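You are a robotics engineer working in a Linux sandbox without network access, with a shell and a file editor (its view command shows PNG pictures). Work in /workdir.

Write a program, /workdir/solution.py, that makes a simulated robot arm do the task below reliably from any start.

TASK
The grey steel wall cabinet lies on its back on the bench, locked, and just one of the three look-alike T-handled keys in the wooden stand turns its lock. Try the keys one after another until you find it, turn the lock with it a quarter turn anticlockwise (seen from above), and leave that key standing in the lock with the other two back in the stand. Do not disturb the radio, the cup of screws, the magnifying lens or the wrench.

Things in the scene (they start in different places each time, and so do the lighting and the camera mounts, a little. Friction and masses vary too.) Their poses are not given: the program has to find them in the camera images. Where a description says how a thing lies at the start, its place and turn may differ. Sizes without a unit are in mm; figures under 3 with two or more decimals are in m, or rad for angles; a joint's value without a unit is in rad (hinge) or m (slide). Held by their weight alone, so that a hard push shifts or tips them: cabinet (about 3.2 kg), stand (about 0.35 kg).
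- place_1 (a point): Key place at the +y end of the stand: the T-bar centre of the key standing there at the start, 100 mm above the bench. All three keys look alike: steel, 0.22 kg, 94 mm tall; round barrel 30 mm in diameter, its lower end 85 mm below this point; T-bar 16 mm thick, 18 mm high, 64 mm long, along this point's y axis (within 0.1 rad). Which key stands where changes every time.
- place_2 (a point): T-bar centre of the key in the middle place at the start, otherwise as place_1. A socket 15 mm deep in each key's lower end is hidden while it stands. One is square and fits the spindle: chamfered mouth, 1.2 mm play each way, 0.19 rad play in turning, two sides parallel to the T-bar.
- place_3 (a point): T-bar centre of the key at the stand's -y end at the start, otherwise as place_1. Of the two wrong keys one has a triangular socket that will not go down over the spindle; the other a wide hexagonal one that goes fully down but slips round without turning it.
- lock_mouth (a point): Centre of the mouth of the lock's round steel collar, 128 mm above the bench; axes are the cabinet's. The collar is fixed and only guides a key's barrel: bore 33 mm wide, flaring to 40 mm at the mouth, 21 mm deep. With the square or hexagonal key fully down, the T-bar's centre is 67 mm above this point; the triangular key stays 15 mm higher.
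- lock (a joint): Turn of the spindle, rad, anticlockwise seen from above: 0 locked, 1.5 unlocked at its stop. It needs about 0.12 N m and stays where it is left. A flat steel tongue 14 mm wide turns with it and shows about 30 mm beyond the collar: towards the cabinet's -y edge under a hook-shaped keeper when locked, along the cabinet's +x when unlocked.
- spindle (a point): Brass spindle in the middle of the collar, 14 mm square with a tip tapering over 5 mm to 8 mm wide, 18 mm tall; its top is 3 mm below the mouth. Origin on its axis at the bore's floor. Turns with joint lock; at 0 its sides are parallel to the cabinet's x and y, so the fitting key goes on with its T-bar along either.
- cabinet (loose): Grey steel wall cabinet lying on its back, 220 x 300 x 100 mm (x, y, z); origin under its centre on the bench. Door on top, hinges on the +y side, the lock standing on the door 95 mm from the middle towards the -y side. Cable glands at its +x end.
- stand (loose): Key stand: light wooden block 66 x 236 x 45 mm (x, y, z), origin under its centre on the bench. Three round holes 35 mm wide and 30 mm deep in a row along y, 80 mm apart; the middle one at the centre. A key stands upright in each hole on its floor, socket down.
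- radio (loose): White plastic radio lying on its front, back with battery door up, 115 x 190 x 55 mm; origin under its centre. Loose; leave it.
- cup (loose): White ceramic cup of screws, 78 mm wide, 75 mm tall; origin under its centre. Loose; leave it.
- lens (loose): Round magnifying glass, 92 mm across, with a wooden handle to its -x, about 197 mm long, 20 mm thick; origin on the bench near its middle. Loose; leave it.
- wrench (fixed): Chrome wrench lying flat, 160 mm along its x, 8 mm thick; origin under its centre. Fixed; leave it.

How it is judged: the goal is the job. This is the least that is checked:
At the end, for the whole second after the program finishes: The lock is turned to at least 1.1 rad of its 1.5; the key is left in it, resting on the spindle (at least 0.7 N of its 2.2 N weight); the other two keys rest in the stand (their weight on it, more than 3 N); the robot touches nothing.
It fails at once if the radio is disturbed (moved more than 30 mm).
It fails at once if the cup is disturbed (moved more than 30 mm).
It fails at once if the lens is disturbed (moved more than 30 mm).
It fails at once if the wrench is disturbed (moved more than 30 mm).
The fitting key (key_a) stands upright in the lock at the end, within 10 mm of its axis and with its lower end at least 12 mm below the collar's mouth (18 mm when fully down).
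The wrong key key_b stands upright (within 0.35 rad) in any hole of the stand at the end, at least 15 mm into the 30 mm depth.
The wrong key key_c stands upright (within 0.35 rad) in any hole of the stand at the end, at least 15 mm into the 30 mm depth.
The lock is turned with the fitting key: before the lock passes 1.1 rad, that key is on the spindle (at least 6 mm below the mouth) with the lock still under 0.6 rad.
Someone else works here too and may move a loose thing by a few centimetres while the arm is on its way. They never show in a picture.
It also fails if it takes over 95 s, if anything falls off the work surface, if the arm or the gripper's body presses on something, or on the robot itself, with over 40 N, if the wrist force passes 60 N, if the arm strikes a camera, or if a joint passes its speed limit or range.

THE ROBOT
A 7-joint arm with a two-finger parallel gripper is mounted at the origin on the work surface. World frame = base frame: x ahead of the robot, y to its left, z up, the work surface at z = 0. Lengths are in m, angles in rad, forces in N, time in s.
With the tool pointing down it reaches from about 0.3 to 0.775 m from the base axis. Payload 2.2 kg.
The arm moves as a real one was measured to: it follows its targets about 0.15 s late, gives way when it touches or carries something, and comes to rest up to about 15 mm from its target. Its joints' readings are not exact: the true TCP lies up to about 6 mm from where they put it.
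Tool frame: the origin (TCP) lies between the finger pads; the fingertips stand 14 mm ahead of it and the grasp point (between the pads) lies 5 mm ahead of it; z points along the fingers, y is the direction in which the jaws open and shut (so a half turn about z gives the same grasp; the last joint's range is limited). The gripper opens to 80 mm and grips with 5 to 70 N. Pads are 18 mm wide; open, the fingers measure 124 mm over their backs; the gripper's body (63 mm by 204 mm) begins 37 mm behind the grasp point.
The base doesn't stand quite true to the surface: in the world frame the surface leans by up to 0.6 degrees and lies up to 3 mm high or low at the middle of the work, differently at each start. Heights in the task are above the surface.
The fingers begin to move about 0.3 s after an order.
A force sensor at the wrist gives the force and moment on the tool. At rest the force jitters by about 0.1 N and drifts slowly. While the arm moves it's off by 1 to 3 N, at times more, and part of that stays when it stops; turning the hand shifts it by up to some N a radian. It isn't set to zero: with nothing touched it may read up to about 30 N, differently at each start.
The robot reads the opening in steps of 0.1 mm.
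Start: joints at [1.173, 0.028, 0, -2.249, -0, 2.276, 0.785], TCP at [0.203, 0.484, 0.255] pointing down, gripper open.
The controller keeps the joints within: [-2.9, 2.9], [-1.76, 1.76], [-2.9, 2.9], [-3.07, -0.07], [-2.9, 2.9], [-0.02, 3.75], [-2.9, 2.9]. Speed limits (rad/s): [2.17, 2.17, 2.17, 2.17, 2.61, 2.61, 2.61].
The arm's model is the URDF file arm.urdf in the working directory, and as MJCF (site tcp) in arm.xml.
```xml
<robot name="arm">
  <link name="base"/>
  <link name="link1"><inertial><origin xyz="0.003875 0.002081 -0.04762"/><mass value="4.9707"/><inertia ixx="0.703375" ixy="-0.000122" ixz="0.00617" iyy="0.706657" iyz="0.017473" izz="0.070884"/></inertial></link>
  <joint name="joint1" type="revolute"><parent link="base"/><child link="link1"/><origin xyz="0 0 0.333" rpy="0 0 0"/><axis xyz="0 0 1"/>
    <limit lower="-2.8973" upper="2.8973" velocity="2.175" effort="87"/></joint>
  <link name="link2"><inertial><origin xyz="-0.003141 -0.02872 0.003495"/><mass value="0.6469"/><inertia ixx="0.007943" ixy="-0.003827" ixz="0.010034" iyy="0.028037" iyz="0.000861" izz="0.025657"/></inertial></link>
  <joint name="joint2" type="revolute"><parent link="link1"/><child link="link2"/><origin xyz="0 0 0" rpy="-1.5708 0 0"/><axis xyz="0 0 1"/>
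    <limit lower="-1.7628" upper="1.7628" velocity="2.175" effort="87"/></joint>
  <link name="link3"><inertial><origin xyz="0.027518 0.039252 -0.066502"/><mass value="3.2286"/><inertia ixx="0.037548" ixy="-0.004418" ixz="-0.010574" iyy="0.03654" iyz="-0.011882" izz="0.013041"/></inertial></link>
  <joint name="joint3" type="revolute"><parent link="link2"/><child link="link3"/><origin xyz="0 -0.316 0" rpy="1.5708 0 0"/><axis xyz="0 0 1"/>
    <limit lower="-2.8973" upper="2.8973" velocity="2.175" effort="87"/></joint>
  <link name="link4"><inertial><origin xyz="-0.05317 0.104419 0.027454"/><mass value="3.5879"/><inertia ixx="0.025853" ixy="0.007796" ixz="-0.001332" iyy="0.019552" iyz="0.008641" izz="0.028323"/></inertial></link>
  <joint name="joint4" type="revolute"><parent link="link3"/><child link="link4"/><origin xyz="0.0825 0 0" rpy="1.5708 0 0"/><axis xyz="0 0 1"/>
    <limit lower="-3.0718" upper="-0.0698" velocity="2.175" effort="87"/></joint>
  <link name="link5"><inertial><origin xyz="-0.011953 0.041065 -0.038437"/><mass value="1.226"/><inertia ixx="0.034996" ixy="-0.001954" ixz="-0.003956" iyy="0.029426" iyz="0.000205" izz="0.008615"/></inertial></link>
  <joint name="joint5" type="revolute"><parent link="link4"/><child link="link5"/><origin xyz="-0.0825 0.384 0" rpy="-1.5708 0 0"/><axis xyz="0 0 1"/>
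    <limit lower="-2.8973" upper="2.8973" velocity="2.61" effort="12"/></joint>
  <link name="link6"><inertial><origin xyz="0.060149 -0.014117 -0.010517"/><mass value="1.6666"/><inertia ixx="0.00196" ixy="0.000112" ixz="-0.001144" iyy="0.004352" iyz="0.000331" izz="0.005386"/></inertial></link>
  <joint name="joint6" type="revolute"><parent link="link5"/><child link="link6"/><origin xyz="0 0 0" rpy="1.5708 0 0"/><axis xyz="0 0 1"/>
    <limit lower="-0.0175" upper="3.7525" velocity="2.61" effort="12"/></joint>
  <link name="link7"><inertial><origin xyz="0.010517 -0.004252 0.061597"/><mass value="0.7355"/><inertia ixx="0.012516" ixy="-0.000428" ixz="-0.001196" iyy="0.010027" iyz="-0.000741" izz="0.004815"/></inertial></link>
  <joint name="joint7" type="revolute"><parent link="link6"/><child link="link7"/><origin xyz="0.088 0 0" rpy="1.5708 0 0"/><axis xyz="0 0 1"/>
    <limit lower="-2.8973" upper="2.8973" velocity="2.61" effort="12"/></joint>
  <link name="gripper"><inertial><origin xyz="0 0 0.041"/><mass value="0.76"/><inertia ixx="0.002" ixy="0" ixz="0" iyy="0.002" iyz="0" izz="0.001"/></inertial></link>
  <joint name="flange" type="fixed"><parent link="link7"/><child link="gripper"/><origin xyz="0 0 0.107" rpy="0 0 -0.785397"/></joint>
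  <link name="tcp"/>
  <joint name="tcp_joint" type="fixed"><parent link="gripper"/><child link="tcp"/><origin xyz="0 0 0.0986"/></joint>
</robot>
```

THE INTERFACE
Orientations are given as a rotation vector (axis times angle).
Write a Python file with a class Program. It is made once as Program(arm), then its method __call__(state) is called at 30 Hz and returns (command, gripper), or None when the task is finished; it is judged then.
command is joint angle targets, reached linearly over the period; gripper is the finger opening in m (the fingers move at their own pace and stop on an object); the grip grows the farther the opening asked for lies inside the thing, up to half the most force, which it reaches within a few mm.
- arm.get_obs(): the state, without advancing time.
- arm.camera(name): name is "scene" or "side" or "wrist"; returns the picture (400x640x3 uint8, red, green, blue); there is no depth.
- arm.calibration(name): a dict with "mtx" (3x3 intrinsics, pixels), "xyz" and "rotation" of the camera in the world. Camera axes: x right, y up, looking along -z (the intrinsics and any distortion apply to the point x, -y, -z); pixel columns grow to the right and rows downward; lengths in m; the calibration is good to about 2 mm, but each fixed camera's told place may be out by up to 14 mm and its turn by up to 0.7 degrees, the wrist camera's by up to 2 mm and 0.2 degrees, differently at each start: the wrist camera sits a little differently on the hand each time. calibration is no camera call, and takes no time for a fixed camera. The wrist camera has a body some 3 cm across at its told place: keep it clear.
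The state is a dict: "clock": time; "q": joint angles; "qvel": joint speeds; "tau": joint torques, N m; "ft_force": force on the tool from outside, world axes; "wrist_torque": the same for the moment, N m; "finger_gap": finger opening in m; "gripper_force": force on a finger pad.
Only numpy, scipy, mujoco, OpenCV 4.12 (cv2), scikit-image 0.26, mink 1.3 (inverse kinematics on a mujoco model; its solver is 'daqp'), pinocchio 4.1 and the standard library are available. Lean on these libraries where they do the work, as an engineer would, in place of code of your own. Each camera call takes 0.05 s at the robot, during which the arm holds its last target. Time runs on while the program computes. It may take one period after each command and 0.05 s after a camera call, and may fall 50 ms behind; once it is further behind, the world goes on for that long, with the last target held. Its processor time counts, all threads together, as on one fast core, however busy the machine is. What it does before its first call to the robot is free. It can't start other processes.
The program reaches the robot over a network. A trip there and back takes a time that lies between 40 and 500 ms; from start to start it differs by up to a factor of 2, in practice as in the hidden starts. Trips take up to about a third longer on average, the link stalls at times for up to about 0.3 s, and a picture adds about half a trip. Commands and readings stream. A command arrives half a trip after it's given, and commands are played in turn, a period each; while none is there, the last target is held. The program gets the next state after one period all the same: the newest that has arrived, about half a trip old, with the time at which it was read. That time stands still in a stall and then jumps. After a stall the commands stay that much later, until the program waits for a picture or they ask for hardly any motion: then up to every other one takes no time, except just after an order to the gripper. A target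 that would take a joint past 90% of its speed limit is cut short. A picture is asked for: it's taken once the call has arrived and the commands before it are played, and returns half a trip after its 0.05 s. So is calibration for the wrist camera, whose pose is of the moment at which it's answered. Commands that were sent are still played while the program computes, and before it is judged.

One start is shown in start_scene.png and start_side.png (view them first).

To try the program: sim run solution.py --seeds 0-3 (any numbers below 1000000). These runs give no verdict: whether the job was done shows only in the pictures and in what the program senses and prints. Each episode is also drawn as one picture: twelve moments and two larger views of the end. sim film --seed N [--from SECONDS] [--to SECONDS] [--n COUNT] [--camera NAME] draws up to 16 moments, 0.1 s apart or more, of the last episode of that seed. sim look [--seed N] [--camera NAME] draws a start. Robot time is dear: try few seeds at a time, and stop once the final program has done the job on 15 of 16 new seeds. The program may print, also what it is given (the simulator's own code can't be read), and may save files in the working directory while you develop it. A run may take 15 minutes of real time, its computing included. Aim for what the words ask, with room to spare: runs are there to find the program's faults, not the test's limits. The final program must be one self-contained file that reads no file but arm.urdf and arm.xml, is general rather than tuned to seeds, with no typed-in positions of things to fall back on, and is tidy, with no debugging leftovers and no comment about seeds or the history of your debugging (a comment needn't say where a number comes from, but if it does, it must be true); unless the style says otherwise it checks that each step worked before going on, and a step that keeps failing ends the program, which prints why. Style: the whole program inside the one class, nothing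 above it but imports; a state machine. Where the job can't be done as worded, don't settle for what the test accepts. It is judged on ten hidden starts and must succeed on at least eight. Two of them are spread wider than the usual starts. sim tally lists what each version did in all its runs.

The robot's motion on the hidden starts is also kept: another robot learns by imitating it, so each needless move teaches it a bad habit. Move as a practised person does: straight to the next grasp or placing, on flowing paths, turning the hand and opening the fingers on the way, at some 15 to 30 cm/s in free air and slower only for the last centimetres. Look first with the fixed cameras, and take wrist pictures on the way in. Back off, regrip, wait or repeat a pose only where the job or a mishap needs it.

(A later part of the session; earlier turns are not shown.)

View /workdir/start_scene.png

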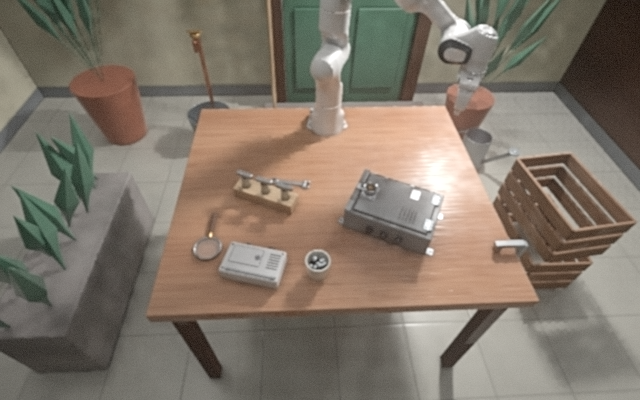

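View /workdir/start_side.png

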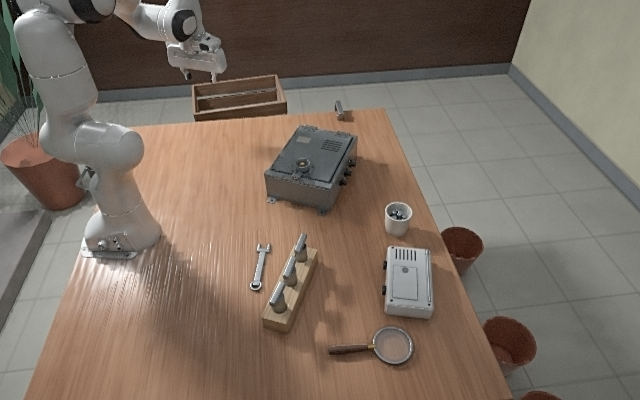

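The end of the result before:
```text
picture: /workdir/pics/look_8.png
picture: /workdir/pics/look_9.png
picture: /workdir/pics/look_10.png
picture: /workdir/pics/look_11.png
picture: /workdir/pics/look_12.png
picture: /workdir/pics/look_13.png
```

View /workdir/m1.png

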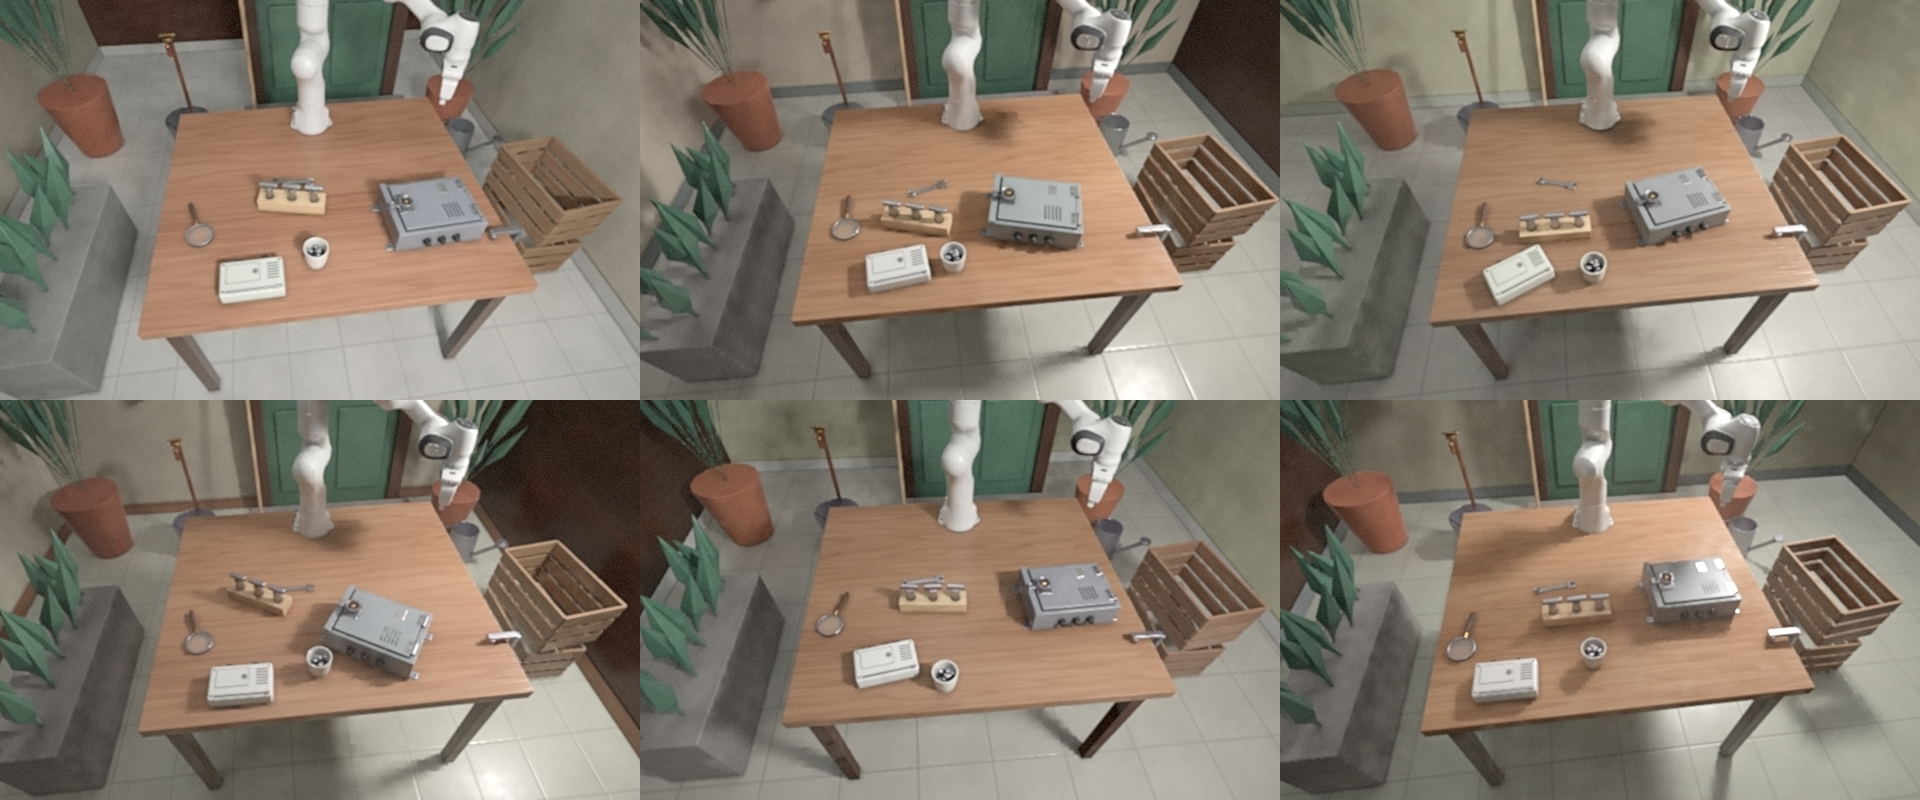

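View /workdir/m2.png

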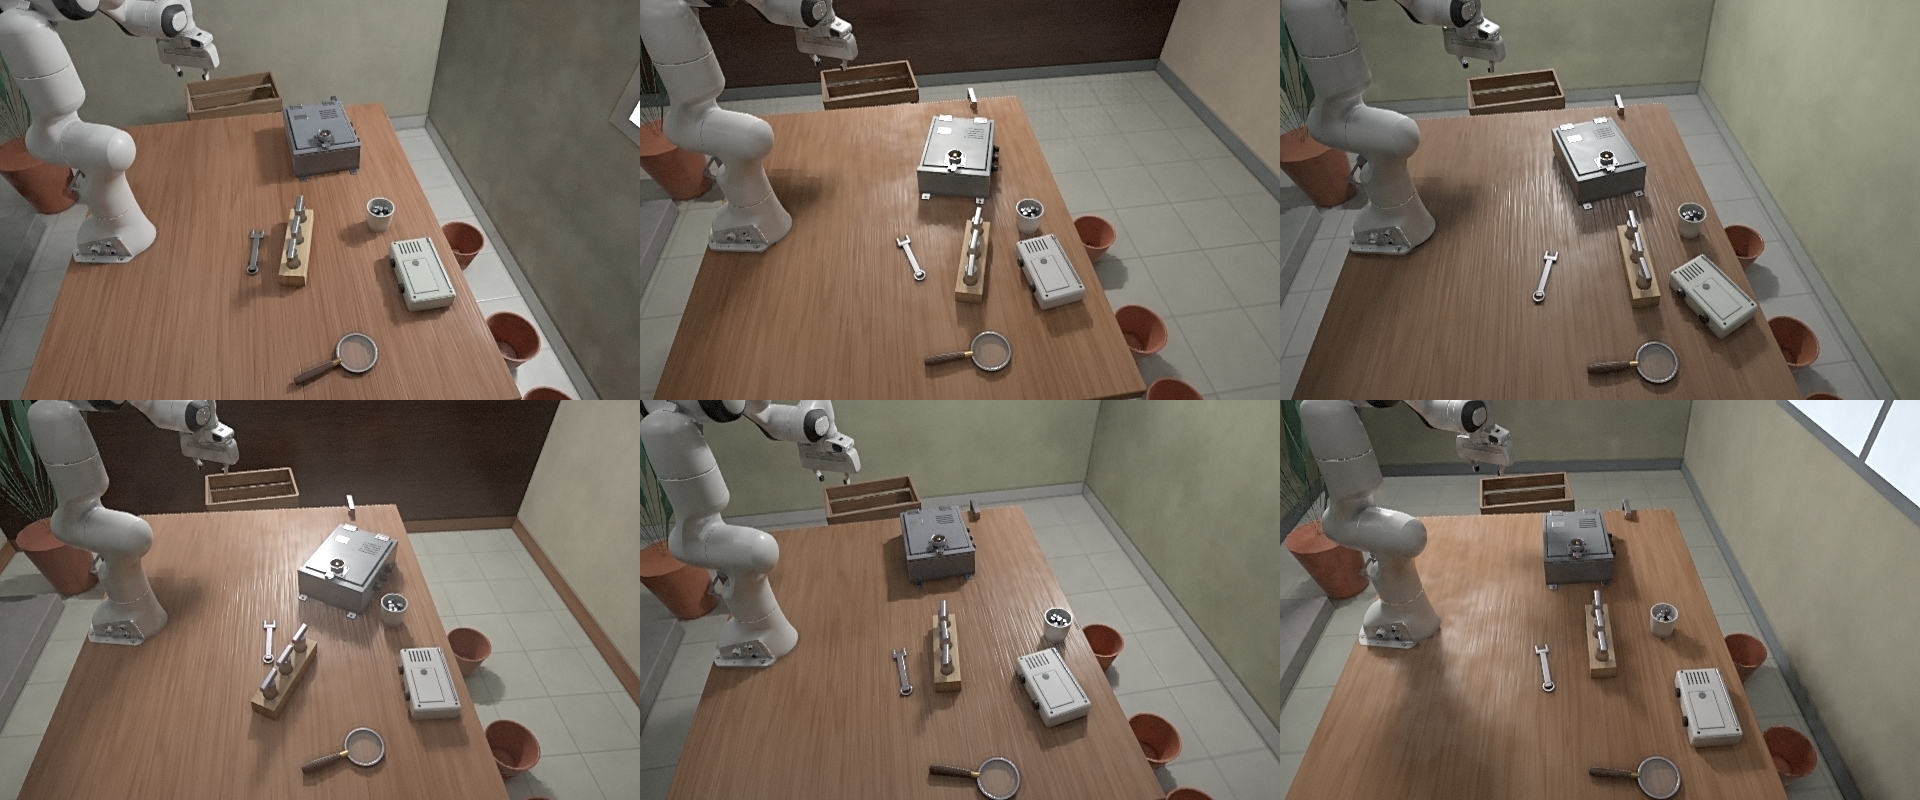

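```bash
mkdir -p /workdir/dev/data; cd /workdir; cat > dev/cap0.py <<'E'
import numpy as np, pickle, time, os
class Program:
    def __init__(s, arm):
        s.arm=arm; s.n=0
    def __call__(s, st):
        if s.n==0:
            d={'st':st}
            for c in ('scene','side','wrist'):
                t=s.arm.get_obs()['clock']
                d[c]=(s.arm.camera(c), s.arm.calibration(c))
                print(c,t,s.arm.get_obs()['clock'],d[c][1])
            print(st)
            k=len(os.listdir('/workdir/dev/data'))
            pickle.dump(d,open(f'/workdir/dev/data/start_{int(time.time()*1000)}.pk','wb'))
            s.q=st['q'].copy()
        s.n+=1
        print(s.n,round(st['clock'],3),end='; ')
        if s.n>10: return None
        return s.q,0.08
E
time sim run dev/cap0.py --seeds 0-1; ls dev/data
```

```text
seed 0: ran (2.26 s)
  peaks (forces smoothed over 0.04 s; joint_speed as a share of its limit): {'wrist_N': 0.1, 'joint_speed': 0.01}
  printed:
    scene 0.0 0.1333 {'mtx': array([[363.97285174,   0.        , 315.77175383],
           [  0.        , 363.97285174, 202.59740935],
           [  0.        ,   0.        ,   1.        ]]), 'xyz': array([ 1.34469727, -0.14746066,  1.0504237 ]), 'rotation': array([0.58118598, 0.50609736, 1.41421157])}
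    side 0.1333 0.2667 {'mtx': array([[415.87670041,   0.        , 324.58422767],
           [  0.        , 415.87670041, 203.2684356 ],
           [  0.        ,   0.        ,   1.        ]]), 'xyz': array([ 0.45579309, -0.89288289,  0.87870482]), 'rotation': array([ 0.81437779, -0.05154389, -0.12200225])}
    wrist 0.2667 0.55 {'mtx': array([[297.25618371,   0.        , 314.93658208],
           [  0.        , 297.25618371, 198.88893934],
           [  0.        ,   0.        ,   1.        ]]), 'xyz': array([0.22721925, 0.55029925, 0.33095731]), 'rotation': array([-0.3246219 ,  0.0664436 , -0.39354332])}
    {'clock': 0.0, 'q': array([ 1.17288017e+00,  3.11849747e-02,  1.38229364e-04, -2.24823844e+00,
           -1.77309407e-07,  2.27629052e+00,  7.85437442e-01]), 'qvel': array([-0.00082078, -0.00061375, -0.00062254, -0.00032514,  0.00022347,
            0.00104709,  0.00013821]), 'tau': array([-7.89269068e-02, -3.02034627e+01, -2.96890945e-02,  2.13140021e+01,
            4.73381992e-01,  2.39026252e+00, -3.99005822e-02]), 'ft_force': array([  6.96199289,  13.44819512, -22.53001568]), 'wrist_torque': array([ 0.32323543, -0.4198514 , -0.15195943]), 'gripper_force': 0.0, 'finger_gap': 0.080464}
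    1 0.0; 2 0.583; 3 0.617; 4 0.642; 5 0.683; 6 0.717; 7 0.742; 8 0.783; 9 0.817; 10 0.85; 11 0.875; 
seed 1: ran (2.19 s)
  peaks (forces smoothed over 0.04 s; joint_speed as a share of its limit): {'wrist_N': 0.11, 'joint_speed': 0.01}
  printed:
    scene 0.0 0.1167 {'mtx': array([[363.97285174,   0.        , 315.77175383],
           [  0.        , 363.97285174, 202.59740935],
           [  0.        ,   0.        ,   1.        ]]), 'xyz': array([ 1.35903203, -0.16014318,  0.99561406]), 'rotation': array([0.59972534, 0.51551437, 1.37854626])}
    side 0.1167 0.2583 {'mtx': array([[415.87670041,   0.        , 324.58422767],
           [  0.        , 415.87670041, 203.2684356 ],
           [  0.        ,   0.        ,   1.        ]]), 'xyz': array([ 0.46285782, -0.87399043,  0.89711857]), 'rotation': array([ 0.79286011, -0.03235589, -0.1605145 ])}
    wrist 0.2583 0.4833 {'mtx': array([[297.25618371,   0.        , 314.93658208],
           [  0.        , 297.25618371, 198.88893934],
           [  0.        ,   0.        ,   1.        ]]), 'xyz': array([0.22721883, 0.55030095, 0.3309538 ]), 'rotation': array([-0.32462669,  0.06644455, -0.39354304])}
    {'clock': 0.0, 'q': array([ 1.17290482e+00,  3.12183206e-02,  1.04618969e-04, -2.24826035e+00,
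            6.55869345e-06,  2.27635851e+00,  7.85390204e-01]), 'qvel': array([-0.00068151, -0.00015157,  0.00091516,  0.00018903,  0.00036679,
            0.00061463,  0.00036069]), 'tau': array([ -0.23721262, -30.00045852,  -0.1782256 ,  21.41966706,
             0.48814156,   2.41045371,  -0.04028169]), 'ft_force': array([  2.02123698, -12.77261223,  -5.80837563]), 'wrist_torque': array([-0.140558  ,  0.04643408, -0.16165328]), 'gripper_force': 0.0, 'finger_gap': 0.080464}
    1 0.0; 2 0.517; 3 0.55; 4 0.583; 5 0.617; 6 0.65; 7 0.683; 8 0.717; 9 0.75; 10 0.783; 11 0.817; 
seed 0 drawn, picture: /workdir/pics/film_2_0.png
seed 1 drawn, picture: /workdir/pics/film_2_1.png
2 run
start_1799214186826.pk
start_1799214187341.pk

real	0m3.853s
user	0m0.028s
sys	0m0.000s
```

```bash
cd /workdir; cat > dev/kin.py <<'E'
import numpy as np, mujoco
from scipy.spatial.transform import Rotation as R
m=mujoco.MjModel.from_xml_path('/workdir/arm.xml'); d=mujoco.MjData(m)
def fk(q):
    d.qpos[:]=q; mujoco.mj_kinematics(m,d)
    return d.site_xpos[0].copy(), d.site_xmat[0].reshape(3,3).copy()
E
python -c "
import sys; sys.path.insert(0,'dev')
from kin import *
import pickle,glob,cv2
np.set_printoptions(precision=4,suppress=True)
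for f in sorted(glob.glob('dev/data/start*')):
    D=pickle.load(open(f,'rb')); p,Rm=fk(D['st']['q']); c=D['wrist'][1]
    print(p,Rm); print(Rm.T@(c['xyz']-p)); print(Rm.T@R.from_rotvec(c['rotation']).as_matrix())
D=pickle.load(open(sorted(glob.glob('dev/data/start*'))[0],'rb'))
a=cv2.resize(D['scene'][0][140:300,200:470,::-1],None,fx=4,fy=4,interpolation=cv2.INTER_CUBIC)
b=cv2.resize(D['side'][0][110:350,200:470,::-1],None,fx=4,fy=4,interpolation=cv2.INTER_CUBIC)
cv2.imwrite('m1.png',np.vstack([a,b]))
"
```

View /workdir/m1.png

View /workdir/pics/film_2_0.png

```text
[0.2033 0.4839 0.2531] [[ 0.3874  0.9219 -0.0012]
 [ 0.9219 -0.3874 -0.0029]
 [-0.0031 -0.     -1.    ]]
[ 0.0702 -0.0037 -0.0781]
[[ 0.0005  0.9473  0.3203]
 [ 1.     -0.0008  0.0009]
 [ 0.0011  0.3203 -0.9473]]
[0.2033 0.4839 0.2531] [[ 0.3874  0.9219 -0.0012]
 [ 0.9219 -0.3874 -0.0029]
 [-0.0031 -0.     -1.    ]]
[ 0.0702 -0.0037 -0.078 ]
[[ 0.0005  0.9473  0.3203]
 [ 1.     -0.0008  0.0008]
 [ 0.0011  0.3203 -0.9473]]
```

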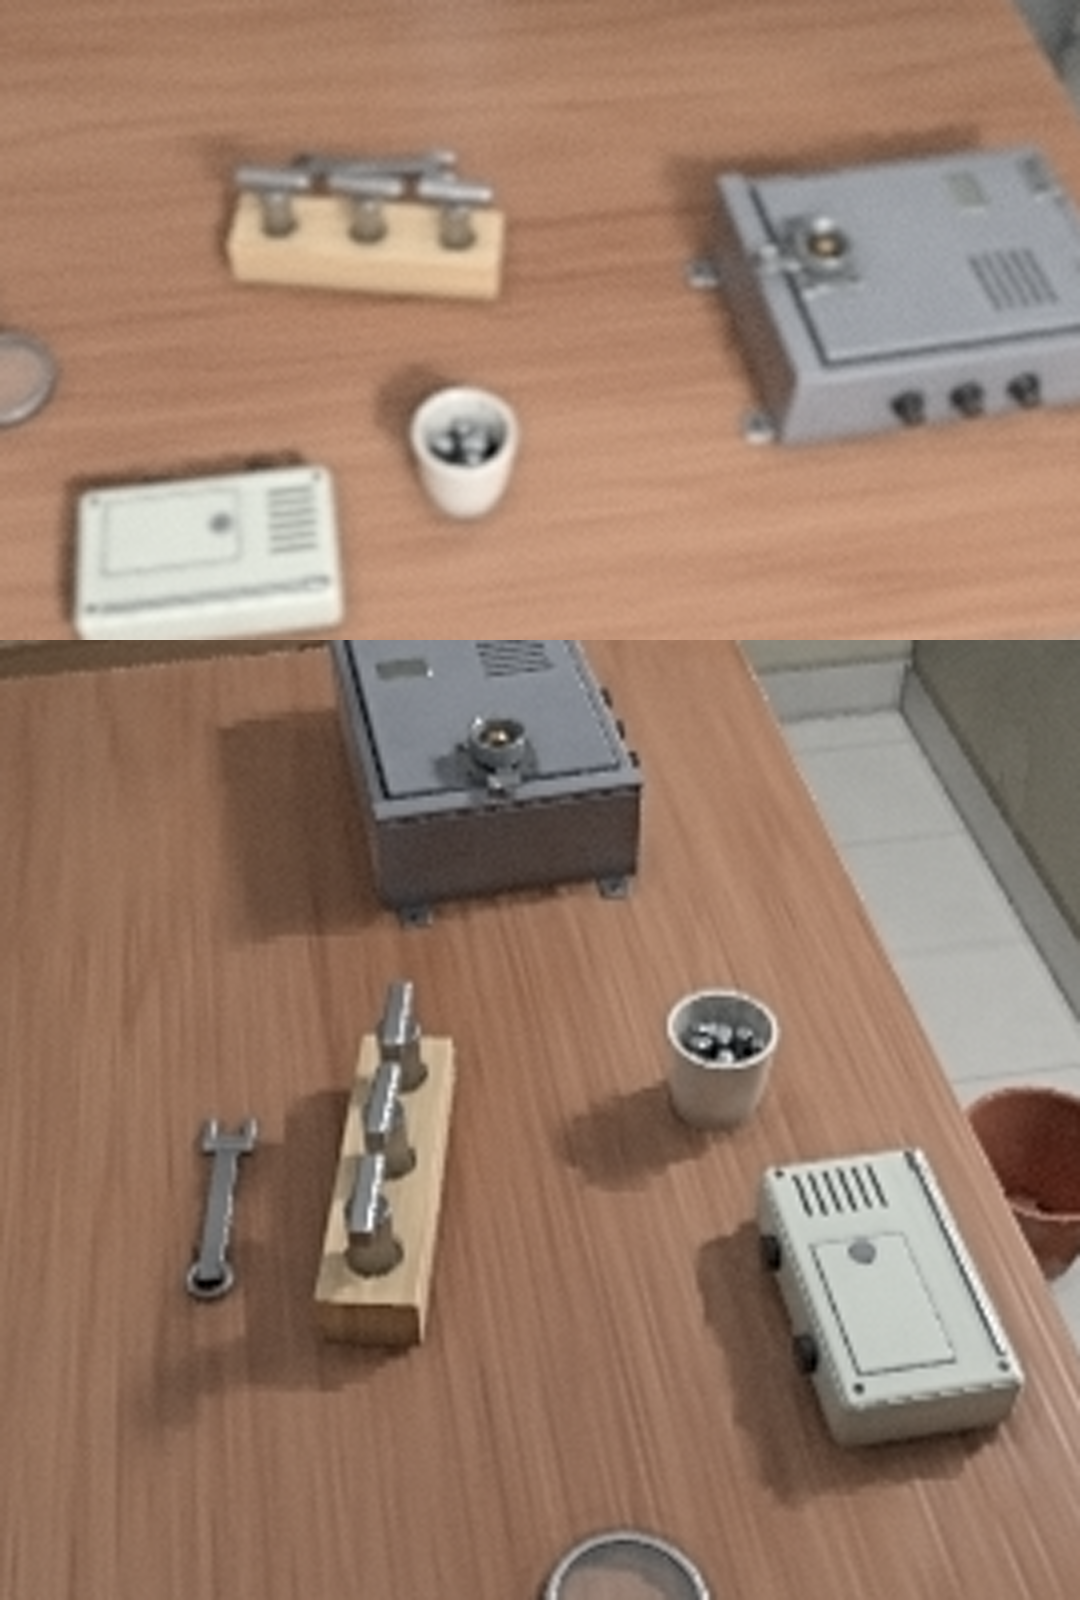

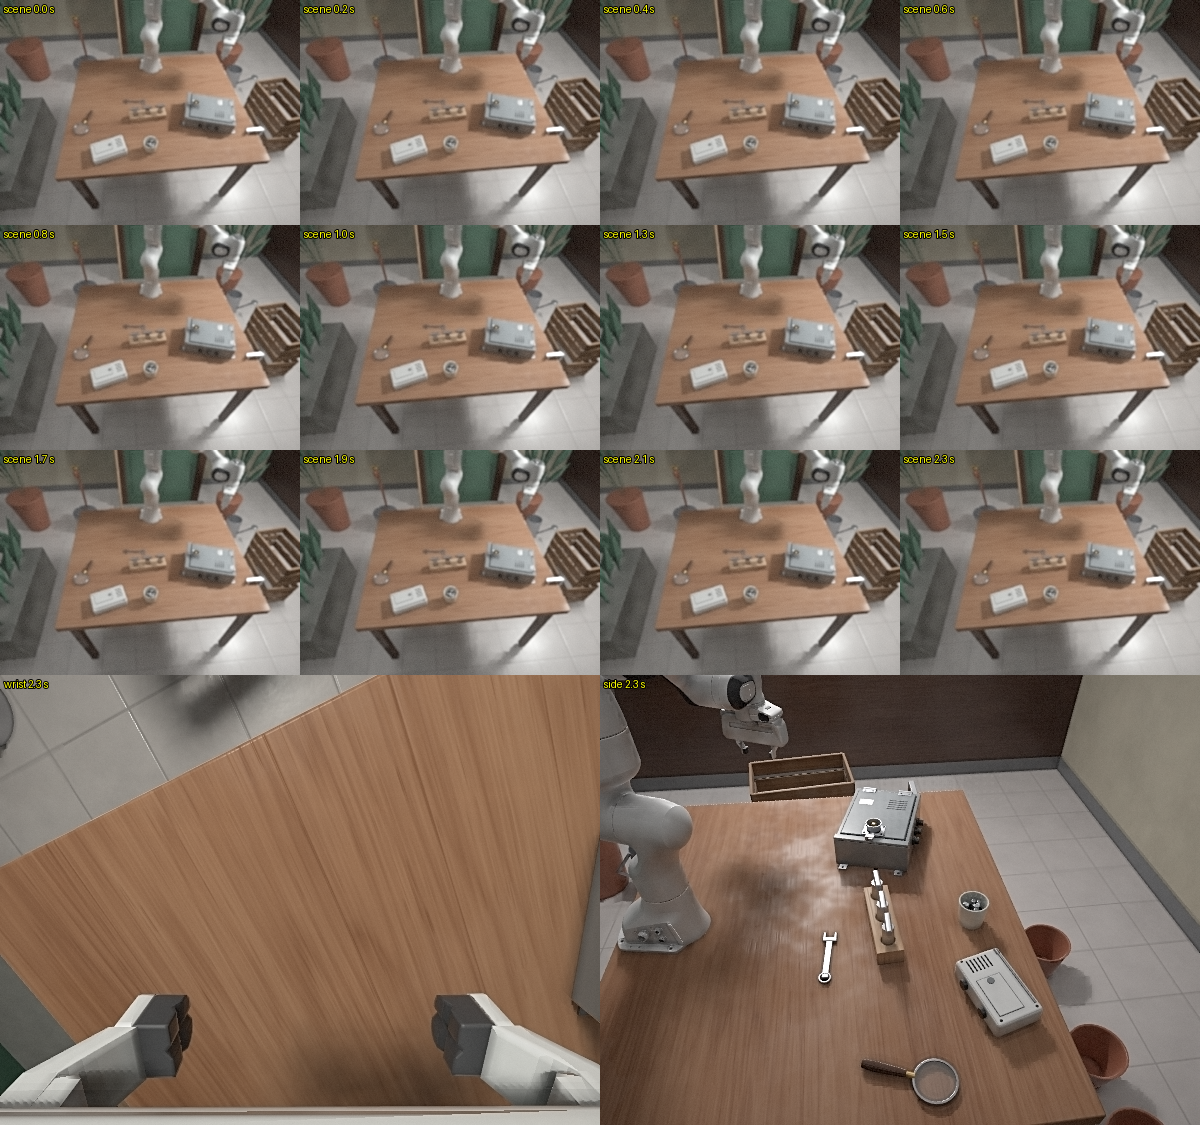

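```bash
cd /workdir; rm dev/data/*; cat > dev/cap0.py <<'E'
import numpy as np, pickle
class Program:
    def __init__(s, arm):
        s.arm=arm
    def __call__(s, st):
        d={'st':st}; ts=[]
        for c in ('scene','side','wrist'):
            t=s.arm.get_obs()['clock']
            d[c]=(s.arm.camera(c), s.arm.calibration(c)); ts.append(round(s.arm.get_obs()['clock']-t,3))
        tag='%05d'%(int(abs(d['scene'][1]['xyz'][0])*1e7)%100000)
        print(tag,ts)
        pickle.dump(d,open(f'/workdir/dev/data/start_{tag}.pk','wb'))
        return None
E
sim run dev/cap0.py --seeds 0-11 | grep -A3 ran | grep -v -e peaks -e printed | paste - -
```

```text
seed 0: ran (1.88 s)	    46972 [0.133, 0.133, 0.283]
seed 1: ran (1.82 s)	    90320 [0.117, 0.142, 0.225]
seed 2: ran (1.77 s)	    94459 [0.108, 0.142, 0.2]
seed 3: ran (1.94 s)	    28506 [0.142, 0.175, 0.283]
seed 4: ran (1.83 s)	    58746 [0.125, 0.15, 0.225]
seed 5: ran (1.75 s)	    48495 [0.108, 0.117, 0.2]
seed 6: ran (1.74 s)	    54575 [0.108, 0.125, 0.183]
seed 7: ran (1.79 s)	    18983 [0.108, 0.142, 0.217]
seed 8: ran (1.78 s)	    59007 [0.117, 0.142, 0.2]
seed 9: ran (1.92 s)	    39753 [0.133, 0.175, 0.275]
seed 10: ran (1.91 s)	    45500 [0.133, 0.175, 0.258]
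seed 11: ran (1.91 s)	    37934 [0.142, 0.167, 0.258]
```

```bash
cd /workdir; i=0; for t in 46972 90320 94459 28506 58746 48495 54575 18983 59007 39753 45500 37934; do mv dev/data/start_$t.pk dev/data/s$i.pk; i=$((i+1)); done
cat > dev/rect.py <<'E'
import numpy as np, cv2, pickle
from scipy.spatial.transform import Rotation as R
def rect(im,c,z,x0=0.2,x1=0.9,y0=-0.55,y1=0.65,res=0.003):
    Rw=R.from_rotvec(c['rotation']).as_matrix()@np.diag([1,-1,-1.])
    A=np.array([[0,res,x0],[res,0,y0],[0,0,z]])-np.outer(c['xyz'],[0,0,1])
    H=c['mtx']@Rw.T@A
    return cv2.warpPerspective(im,H,(int((y1-y0)/res),int((x1-x0)/res)),flags=cv2.INTER_LINEAR|cv2.WARP_INVERSE_MAP)
if __name__=='__main__':
    rows=[]
    for i in range(12):
        D=pickle.load(open(f'dev/data/s{i}.pk','rb'))
        row=[]
        for c in ('scene','side'):
            r=rect(*D[c],0.045)
            f=cv2.GaussianBlur(r.astype(np.float32),(0,0),1)+4
            l=np.log(f); u=l[...,0]-l[...,2]; v=l[...,1]-l[...,2]
            mu,mv=np.median(u),np.median(v)
            sat=u/mu; hue=(v-u*mv/mu)/mu
            print(i,c,mu,mv)
            row+=[r[...,::-1],np.dstack([np.clip(255*(1-sat),0,255),np.clip(hue*900,0,255)*(sat>.5),np.clip(hue*900,0,255)*(sat>.5)]).astype(np.uint8)]
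        rows.append(np.hstack(row))
    cv2.imwrite('m1.png',np.vstack(rows[:6]));cv2.imwrite('m2.png',np.vstack(rows[6:]))
E
python dev/rect.py
```

View /workdir/m1.png

View /workdir/m2.png

```text
0 scene 0.4209571 0.19264698
0 side 0.3852787 0.16298318
1 scene 0.46714687 0.20453715
1 side 0.46416497 0.20063615
2 scene 0.47617292 0.2324121
2 side 0.40760422 0.1897459
3 scene 0.41692805 0.20253658
3 side 0.26423192 0.11895108
4 scene 0.42001915 0.19044828
4 side 0.28534913 0.11587596
5 scene 0.4258721 0.2019043
5 side 0.37206554 0.16649652
6 scene 0.4257884 0.20514703
6 side 0.43894768 0.21257877
7 scene 0.3883717 0.17284513
7 side 0.26644444 0.11737704
8 scene 0.37964344 0.1801889
8 side 0.29414558 0.123702765
9 scene 0.421355 0.19689417
9 side 0.29539323 0.13100624
10 scene 0.4095328 0.18332791
10 side 0.32008505 0.13765216
11 scene 0.47338748 0.22490168
11 side 0.36827493 0.16847754
```

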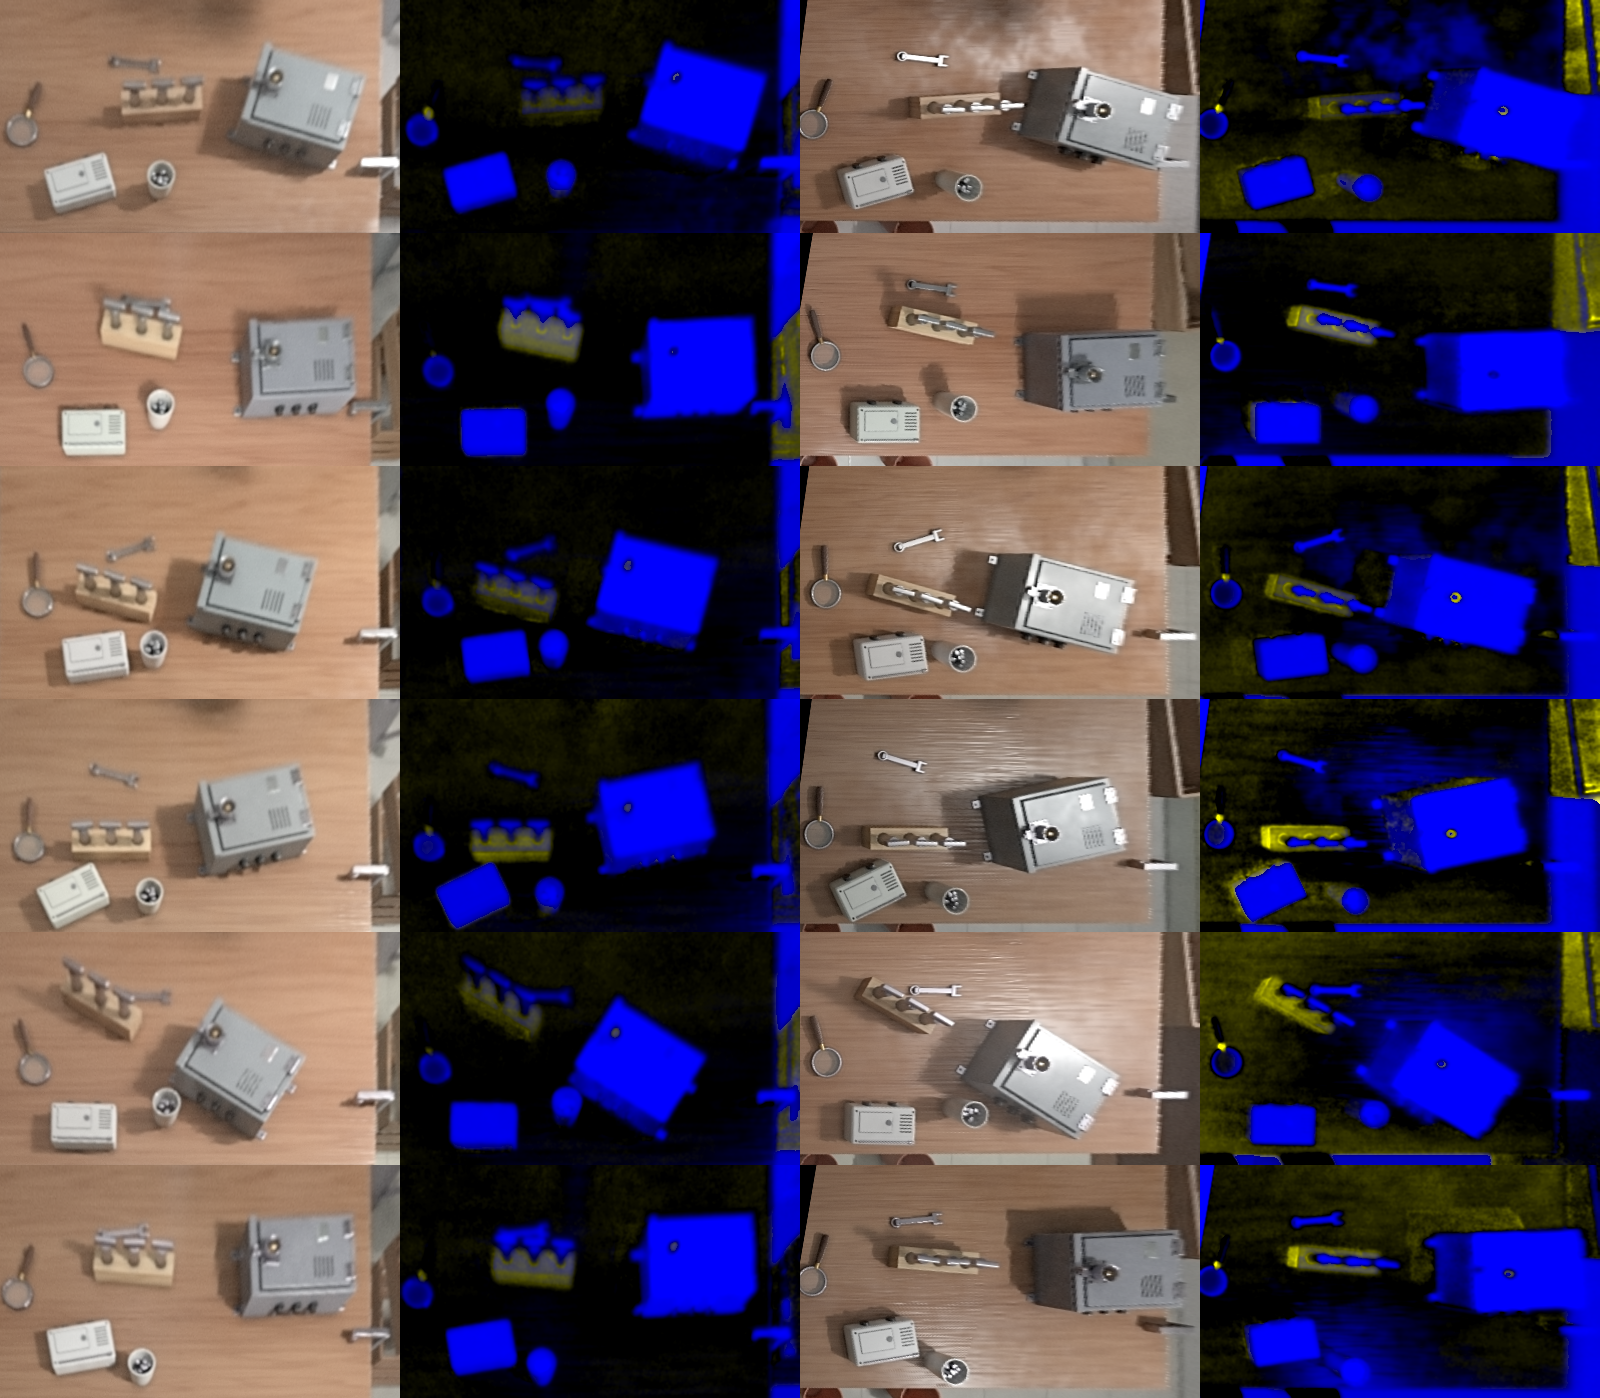

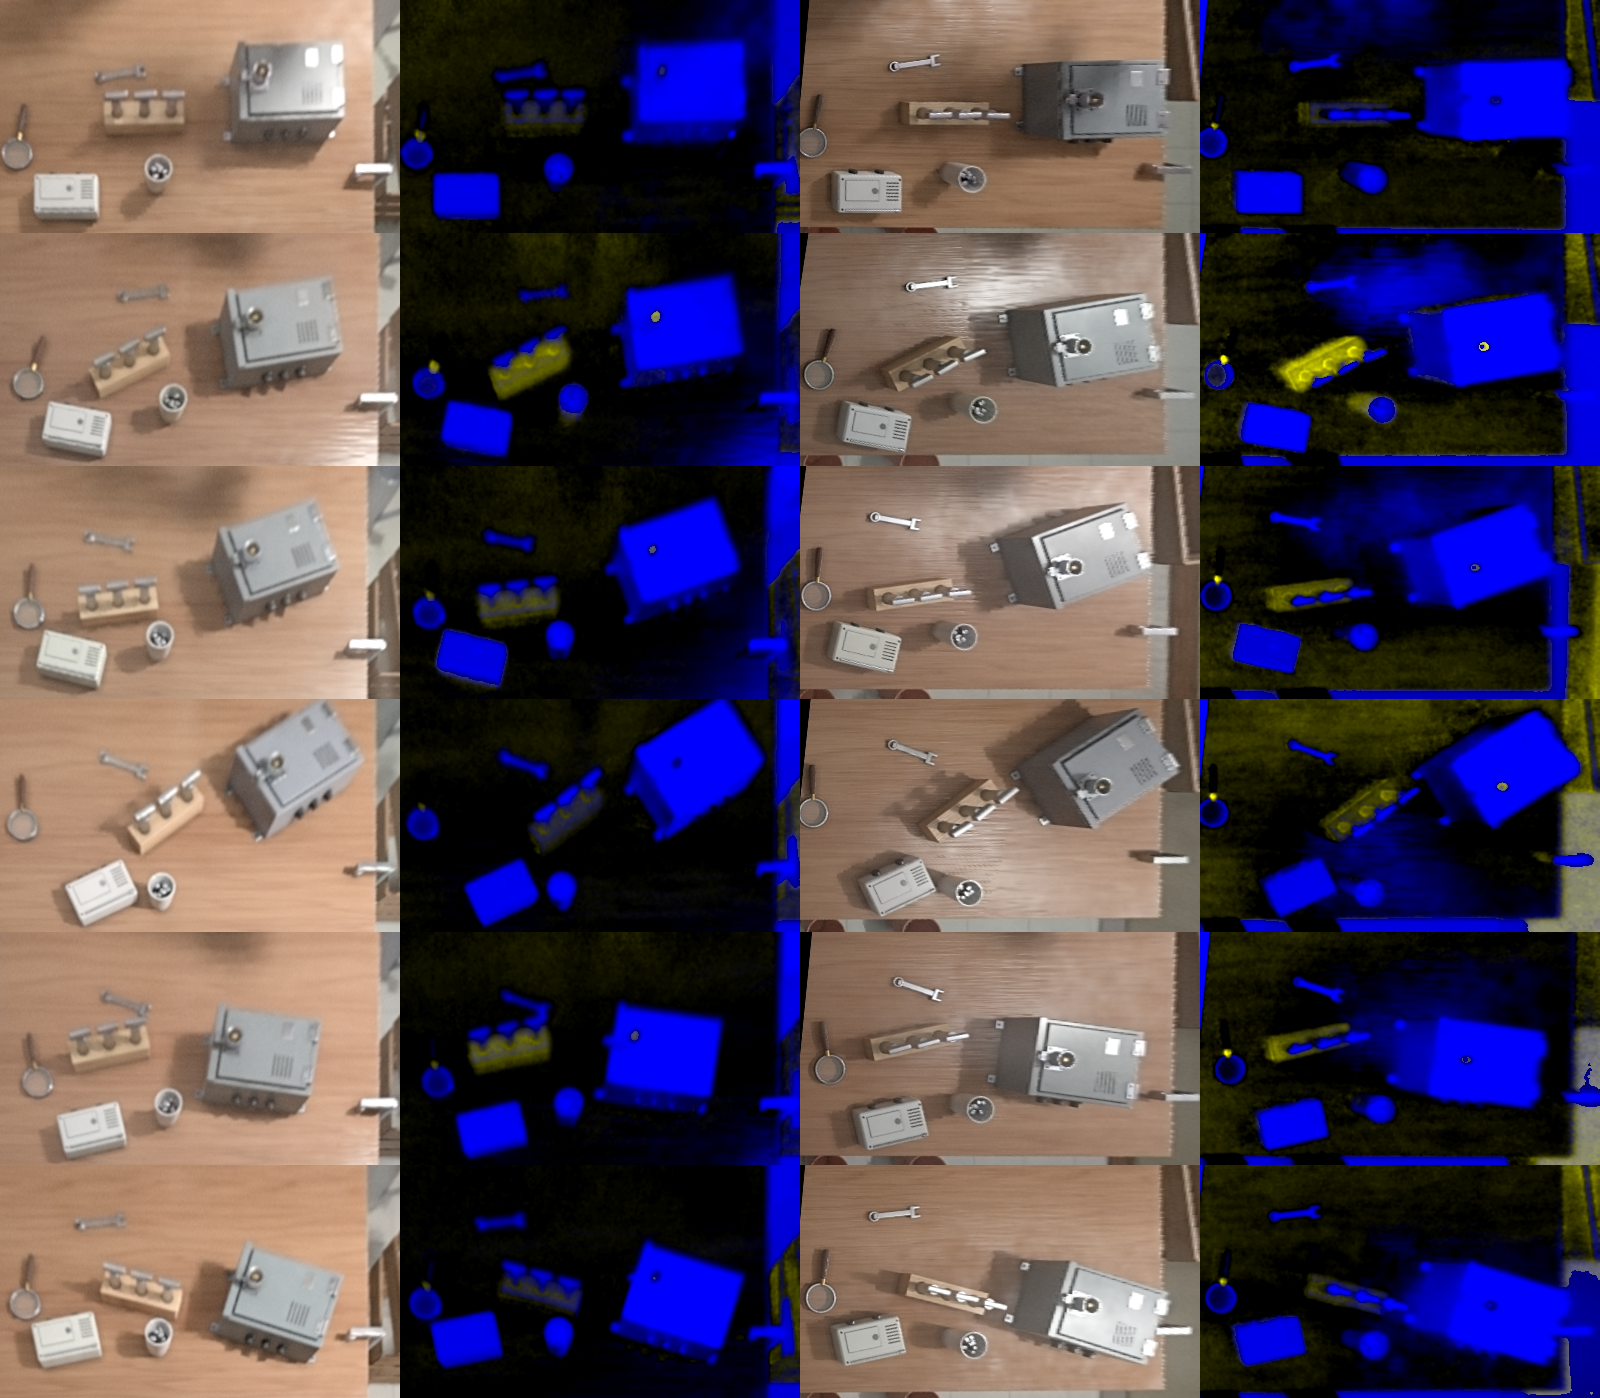

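```bash
cd /workdir; cat > dev/coarse.py <<'E'
import numpy as np, cv2, pickle, time
from scipy.spatial.transform import Rotation as R
cv2.setNumThreads(1)
def view(im,c):
    Rw=R.from_rotvec(c['rotation']).as_matrix()@np.diag([1,-1,-1.])
    l=np.log(im.astype(np.float32)+12)
    M=np.array([[1/3,1/3,1/3],[2.5,0,-2.5],[-4,8,-4]],np.float32)
    return dict(f=cv2.transform(l,M),K=c['mtx'],R=Rw,p=np.array(c['xyz']),im=im)
def proj(v,P):
    u=(P-v['p'])@v['R']@v['K'].T
    return u[...,:2]/u[...,2:]
def rectangle(w,l,z,step,cx=0,cy=0,low=0):
    rows=[]
    for a,half,span in ((0,w/2,l),(np.pi/2,l/2,w),(np.pi,w/2,l),(-np.pi/2,l/2,w)):
        n=max(1,round(span/step))
        for s in ((np.arange(n)+.5)/n-.5)*span:
            rows.append([cx+half*np.cos(a)-s*np.sin(a),cy+half*np.sin(a)+s*np.cos(a),z,a,low])
    return np.array(rows)
def circle(r,z,n,cx=0,cy=0,low=0):
    a=np.arange(n)*2*np.pi/n
    return np.c_[cx+r*np.cos(a),cy+r*np.sin(a),np.full(n,z),a,np.full(n,low)]
def field(v,z,o,n,res,eps):
    A=np.array([[0,res,o[0]],[res,0,o[1]],[0,0,z]])-np.outer(v['p'],[0,0,1])
    r=cv2.warpPerspective(v['f'],v['K']@v['R'].T@A,(n[1],n[0]),flags=cv2.INTER_LINEAR|cv2.WARP_INVERSE_MAP,borderMode=cv2.BORDER_REPLICATE)
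    r=cv2.GaussianBlur(r,(0,0),0.8)
    gx=cv2.Sobel(r,-1,0,1,scale=1/8);gy=cv2.Sobel(r,-1,1,0,scale=1/8)
    one=np.ones((1,3),np.float32)
    xx,yy,xy=[cv2.transform(a,one) for a in (gx*gx,gy*gy,gx*gy)]
    s=xx+yy+eps**2
    return cv2.GaussianBlur((xx-yy)/s,(0,0),0.8),cv2.GaussianBlur(2*xy/s,(0,0),0.8)
def scores(v,model,lo,hi,yaws,res,eps=0.05):
    m=int(np.hypot(model[:,0],model[:,1]).max()/res)+2
    n=((hi-lo)/res).astype(int)+1
    F={z:field(v,z,lo-m*res,n+2*m,res,eps) for z in np.unique(model[:,2])}
    out=np.zeros((len(yaws),*n),np.float32)
    tocam=v['p'][:2]-(lo+hi)/2
    for S,yaw in zip(out,yaws):
        c,s=np.cos(yaw),np.sin(yaw)
        ij=np.rint(model[:,:2]@np.array([[c,s],[-s,c]])/res).astype(int)+m
        k=0
        for (i,j),z,a,low in zip(ij,model[:,2],model[:,3]+yaw,model[:,4]):
            if low and tocam@[np.cos(a),np.sin(a)]<0: continue
            C,Sn=F[z]
            cv2.scaleAdd(C[i:i+n[0],j:j+n[1]],np.cos(2*a),S,S)
            cv2.scaleAdd(Sn[i:i+n[0],j:j+n[1]],np.sin(2*a),S,S);k+=1
        S/=k
    return out
STAND=np.vstack([rectangle(.066,.236,.045,.02),rectangle(.066,.236,0,.03,low=1)]+[rectangle(.016,.064,.105,.02,0,y) for y in(-.08,0,.08)]+[circle(.0175,.045,8,0,y,1) for y in(-.08,0,.08)])
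CAB=np.vstack([rectangle(.22,.3,.1,.03),rectangle(.22,.3,0,.03,low=1),circle(.024,.128,12,0,-.095)])
def coarse(views,model,res=0.005):
    lo,hi=np.array([.25,-.5]),np.array([.8,.55]); yaws=np.arange(-1.2,1.21,.08)
    S=[scores(v,model,lo,hi,yaws,res) for v in views]
    r=5;ker=np.ones((2*r+1,2*r+1),np.uint8)
    T=sum(np.array([cv2.dilate(a,ker) for a in s]) for s in S)/len(S)
    k,i,j=np.unravel_index(T.argmax(),T.shape)
    ps=[]
    for s in S:
        i0,j0=max(i-r,0),max(j-r,0)
        w=s[k,i0:i+r+1,j0:j+r+1];a,b=np.unravel_index(w.argmax(),w.shape)
        ps.append(lo+res*np.array([i0+a,j0+b]))
    best=T.max();T[:,max(i-16,0):i+17,max(j-16,0):j+17]=0
    return np.r_[np.mean(ps,0),yaws[k]],best,T.max(),ps[0]-ps[1]
def place(model,pose):
    c,s=np.cos(pose[2]),np.sin(pose[2])
    return np.c_[model[:,:2]@np.array([[c,s],[-s,c]])+pose[:2],model[:,2]]
if __name__=='__main__':
    np.set_printoptions(precision=3,suppress=True)
    tiles=[]
    for i in range(12):
        D=pickle.load(open(f'dev/data/s{i}.pk','rb'))
        t=time.time();V=[view(*D[c]) for c in('scene','side')]
        im=V[1]['im'][...,::-1].copy()
        for M in(STAND,CAB):
            r=coarse(V,M);print(i,r[0],'%.2f %.2f'%r[1:3],r[3],end=' | ')
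            for u in proj(V[1],place(M,r[0])): cv2.circle(im,tuple(int(x) for x in u),1,(0,255,0),-1)
        print('%.2f'%(time.time()-t));tiles.append(im[60:360,180:480])
    cv2.imwrite('m1.png',np.vstack([np.hstack(tiles[i:i+4]) for i in(0,4,8)]))
E
python dev/coarse.py
```

View /workdir/m1.png

```text
0 [ 0.508 -0.068  0.08 ] 0.53 0.38 [-0.015  0.005] | 0 [ 0.547  0.333 -0.32 ] 0.57 0.36 [-0.015  0.005] | 0.13
1 [ 0.482 -0.133 -0.24 ] 0.58 0.33 [0.005 0.015] | 1 [0.61  0.318 0.08 ] 0.63 0.41 [0.01  0.025] | 0.11
2 [ 0.583 -0.205 -0.24 ] 0.55 0.36 [-0.015  0.   ] | 2 [ 0.598  0.205 -0.24 ] 0.71 0.39 [-0.015  0.   ] | 0.12
3 [ 0.62  -0.217  0.   ] 0.58 0.36 [0.    0.005] | 3 [0.57  0.198 0.24 ] 0.62 0.34 [0.01  0.015] | 0.12
4 [ 0.413 -0.245 -0.48 ] 0.48 0.36 [-0.015  0.   ] | 4 [ 0.63   0.153 -0.56 ] 0.67 0.29 [-0.01   0.005] | 0.11
5 [ 0.485 -0.142 -0.08 ] 0.55 0.33 [ 0.    -0.015] | 5 [0.512 0.34  0.08 ] 0.65 0.34 [ 0.005 -0.02 ] | 0.11
6 [ 0.538 -0.11   0.   ] 0.59 0.38 [-0.005 -0.02 ] | 6 [0.49  0.305 0.   ] 0.63 0.34 [ 0.   -0.01] | 0.11
7 [ 0.588 -0.165  0.48 ] 0.54 0.31 [-0.005  0.   ] | 7 [0.512 0.28  0.16 ] 0.67 0.41 [0.005 0.   ] | 0.11
8 [ 0.597 -0.203  0.16 ] 0.53 0.32 [0.025 0.015] | 8 [0.482 0.26  0.32 ] 0.57 0.31 [0.035 0.01 ] | 0.12
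9 [ 0.538 -0.052  0.64 ] 0.51 0.31 [0.005 0.005] | 9 [0.418 0.323 0.56 ] 0.63 0.30 [0.015 0.005] | 0.12
10 [ 0.53 -0.22  0.24] 0.51 0.36 [ 0.01 -0.01] | 10 [ 0.595  0.232 -0.16 ] 0.65 0.30 [ 0.01  -0.015] | 0.12
11 [ 0.583 -0.115 -0.24 ] 0.54 0.33 [-0.015 -0.02 ] | 11 [ 0.633  0.288 -0.32 ] 0.63 0.33 [-0.005 -0.025] | 0.12
```

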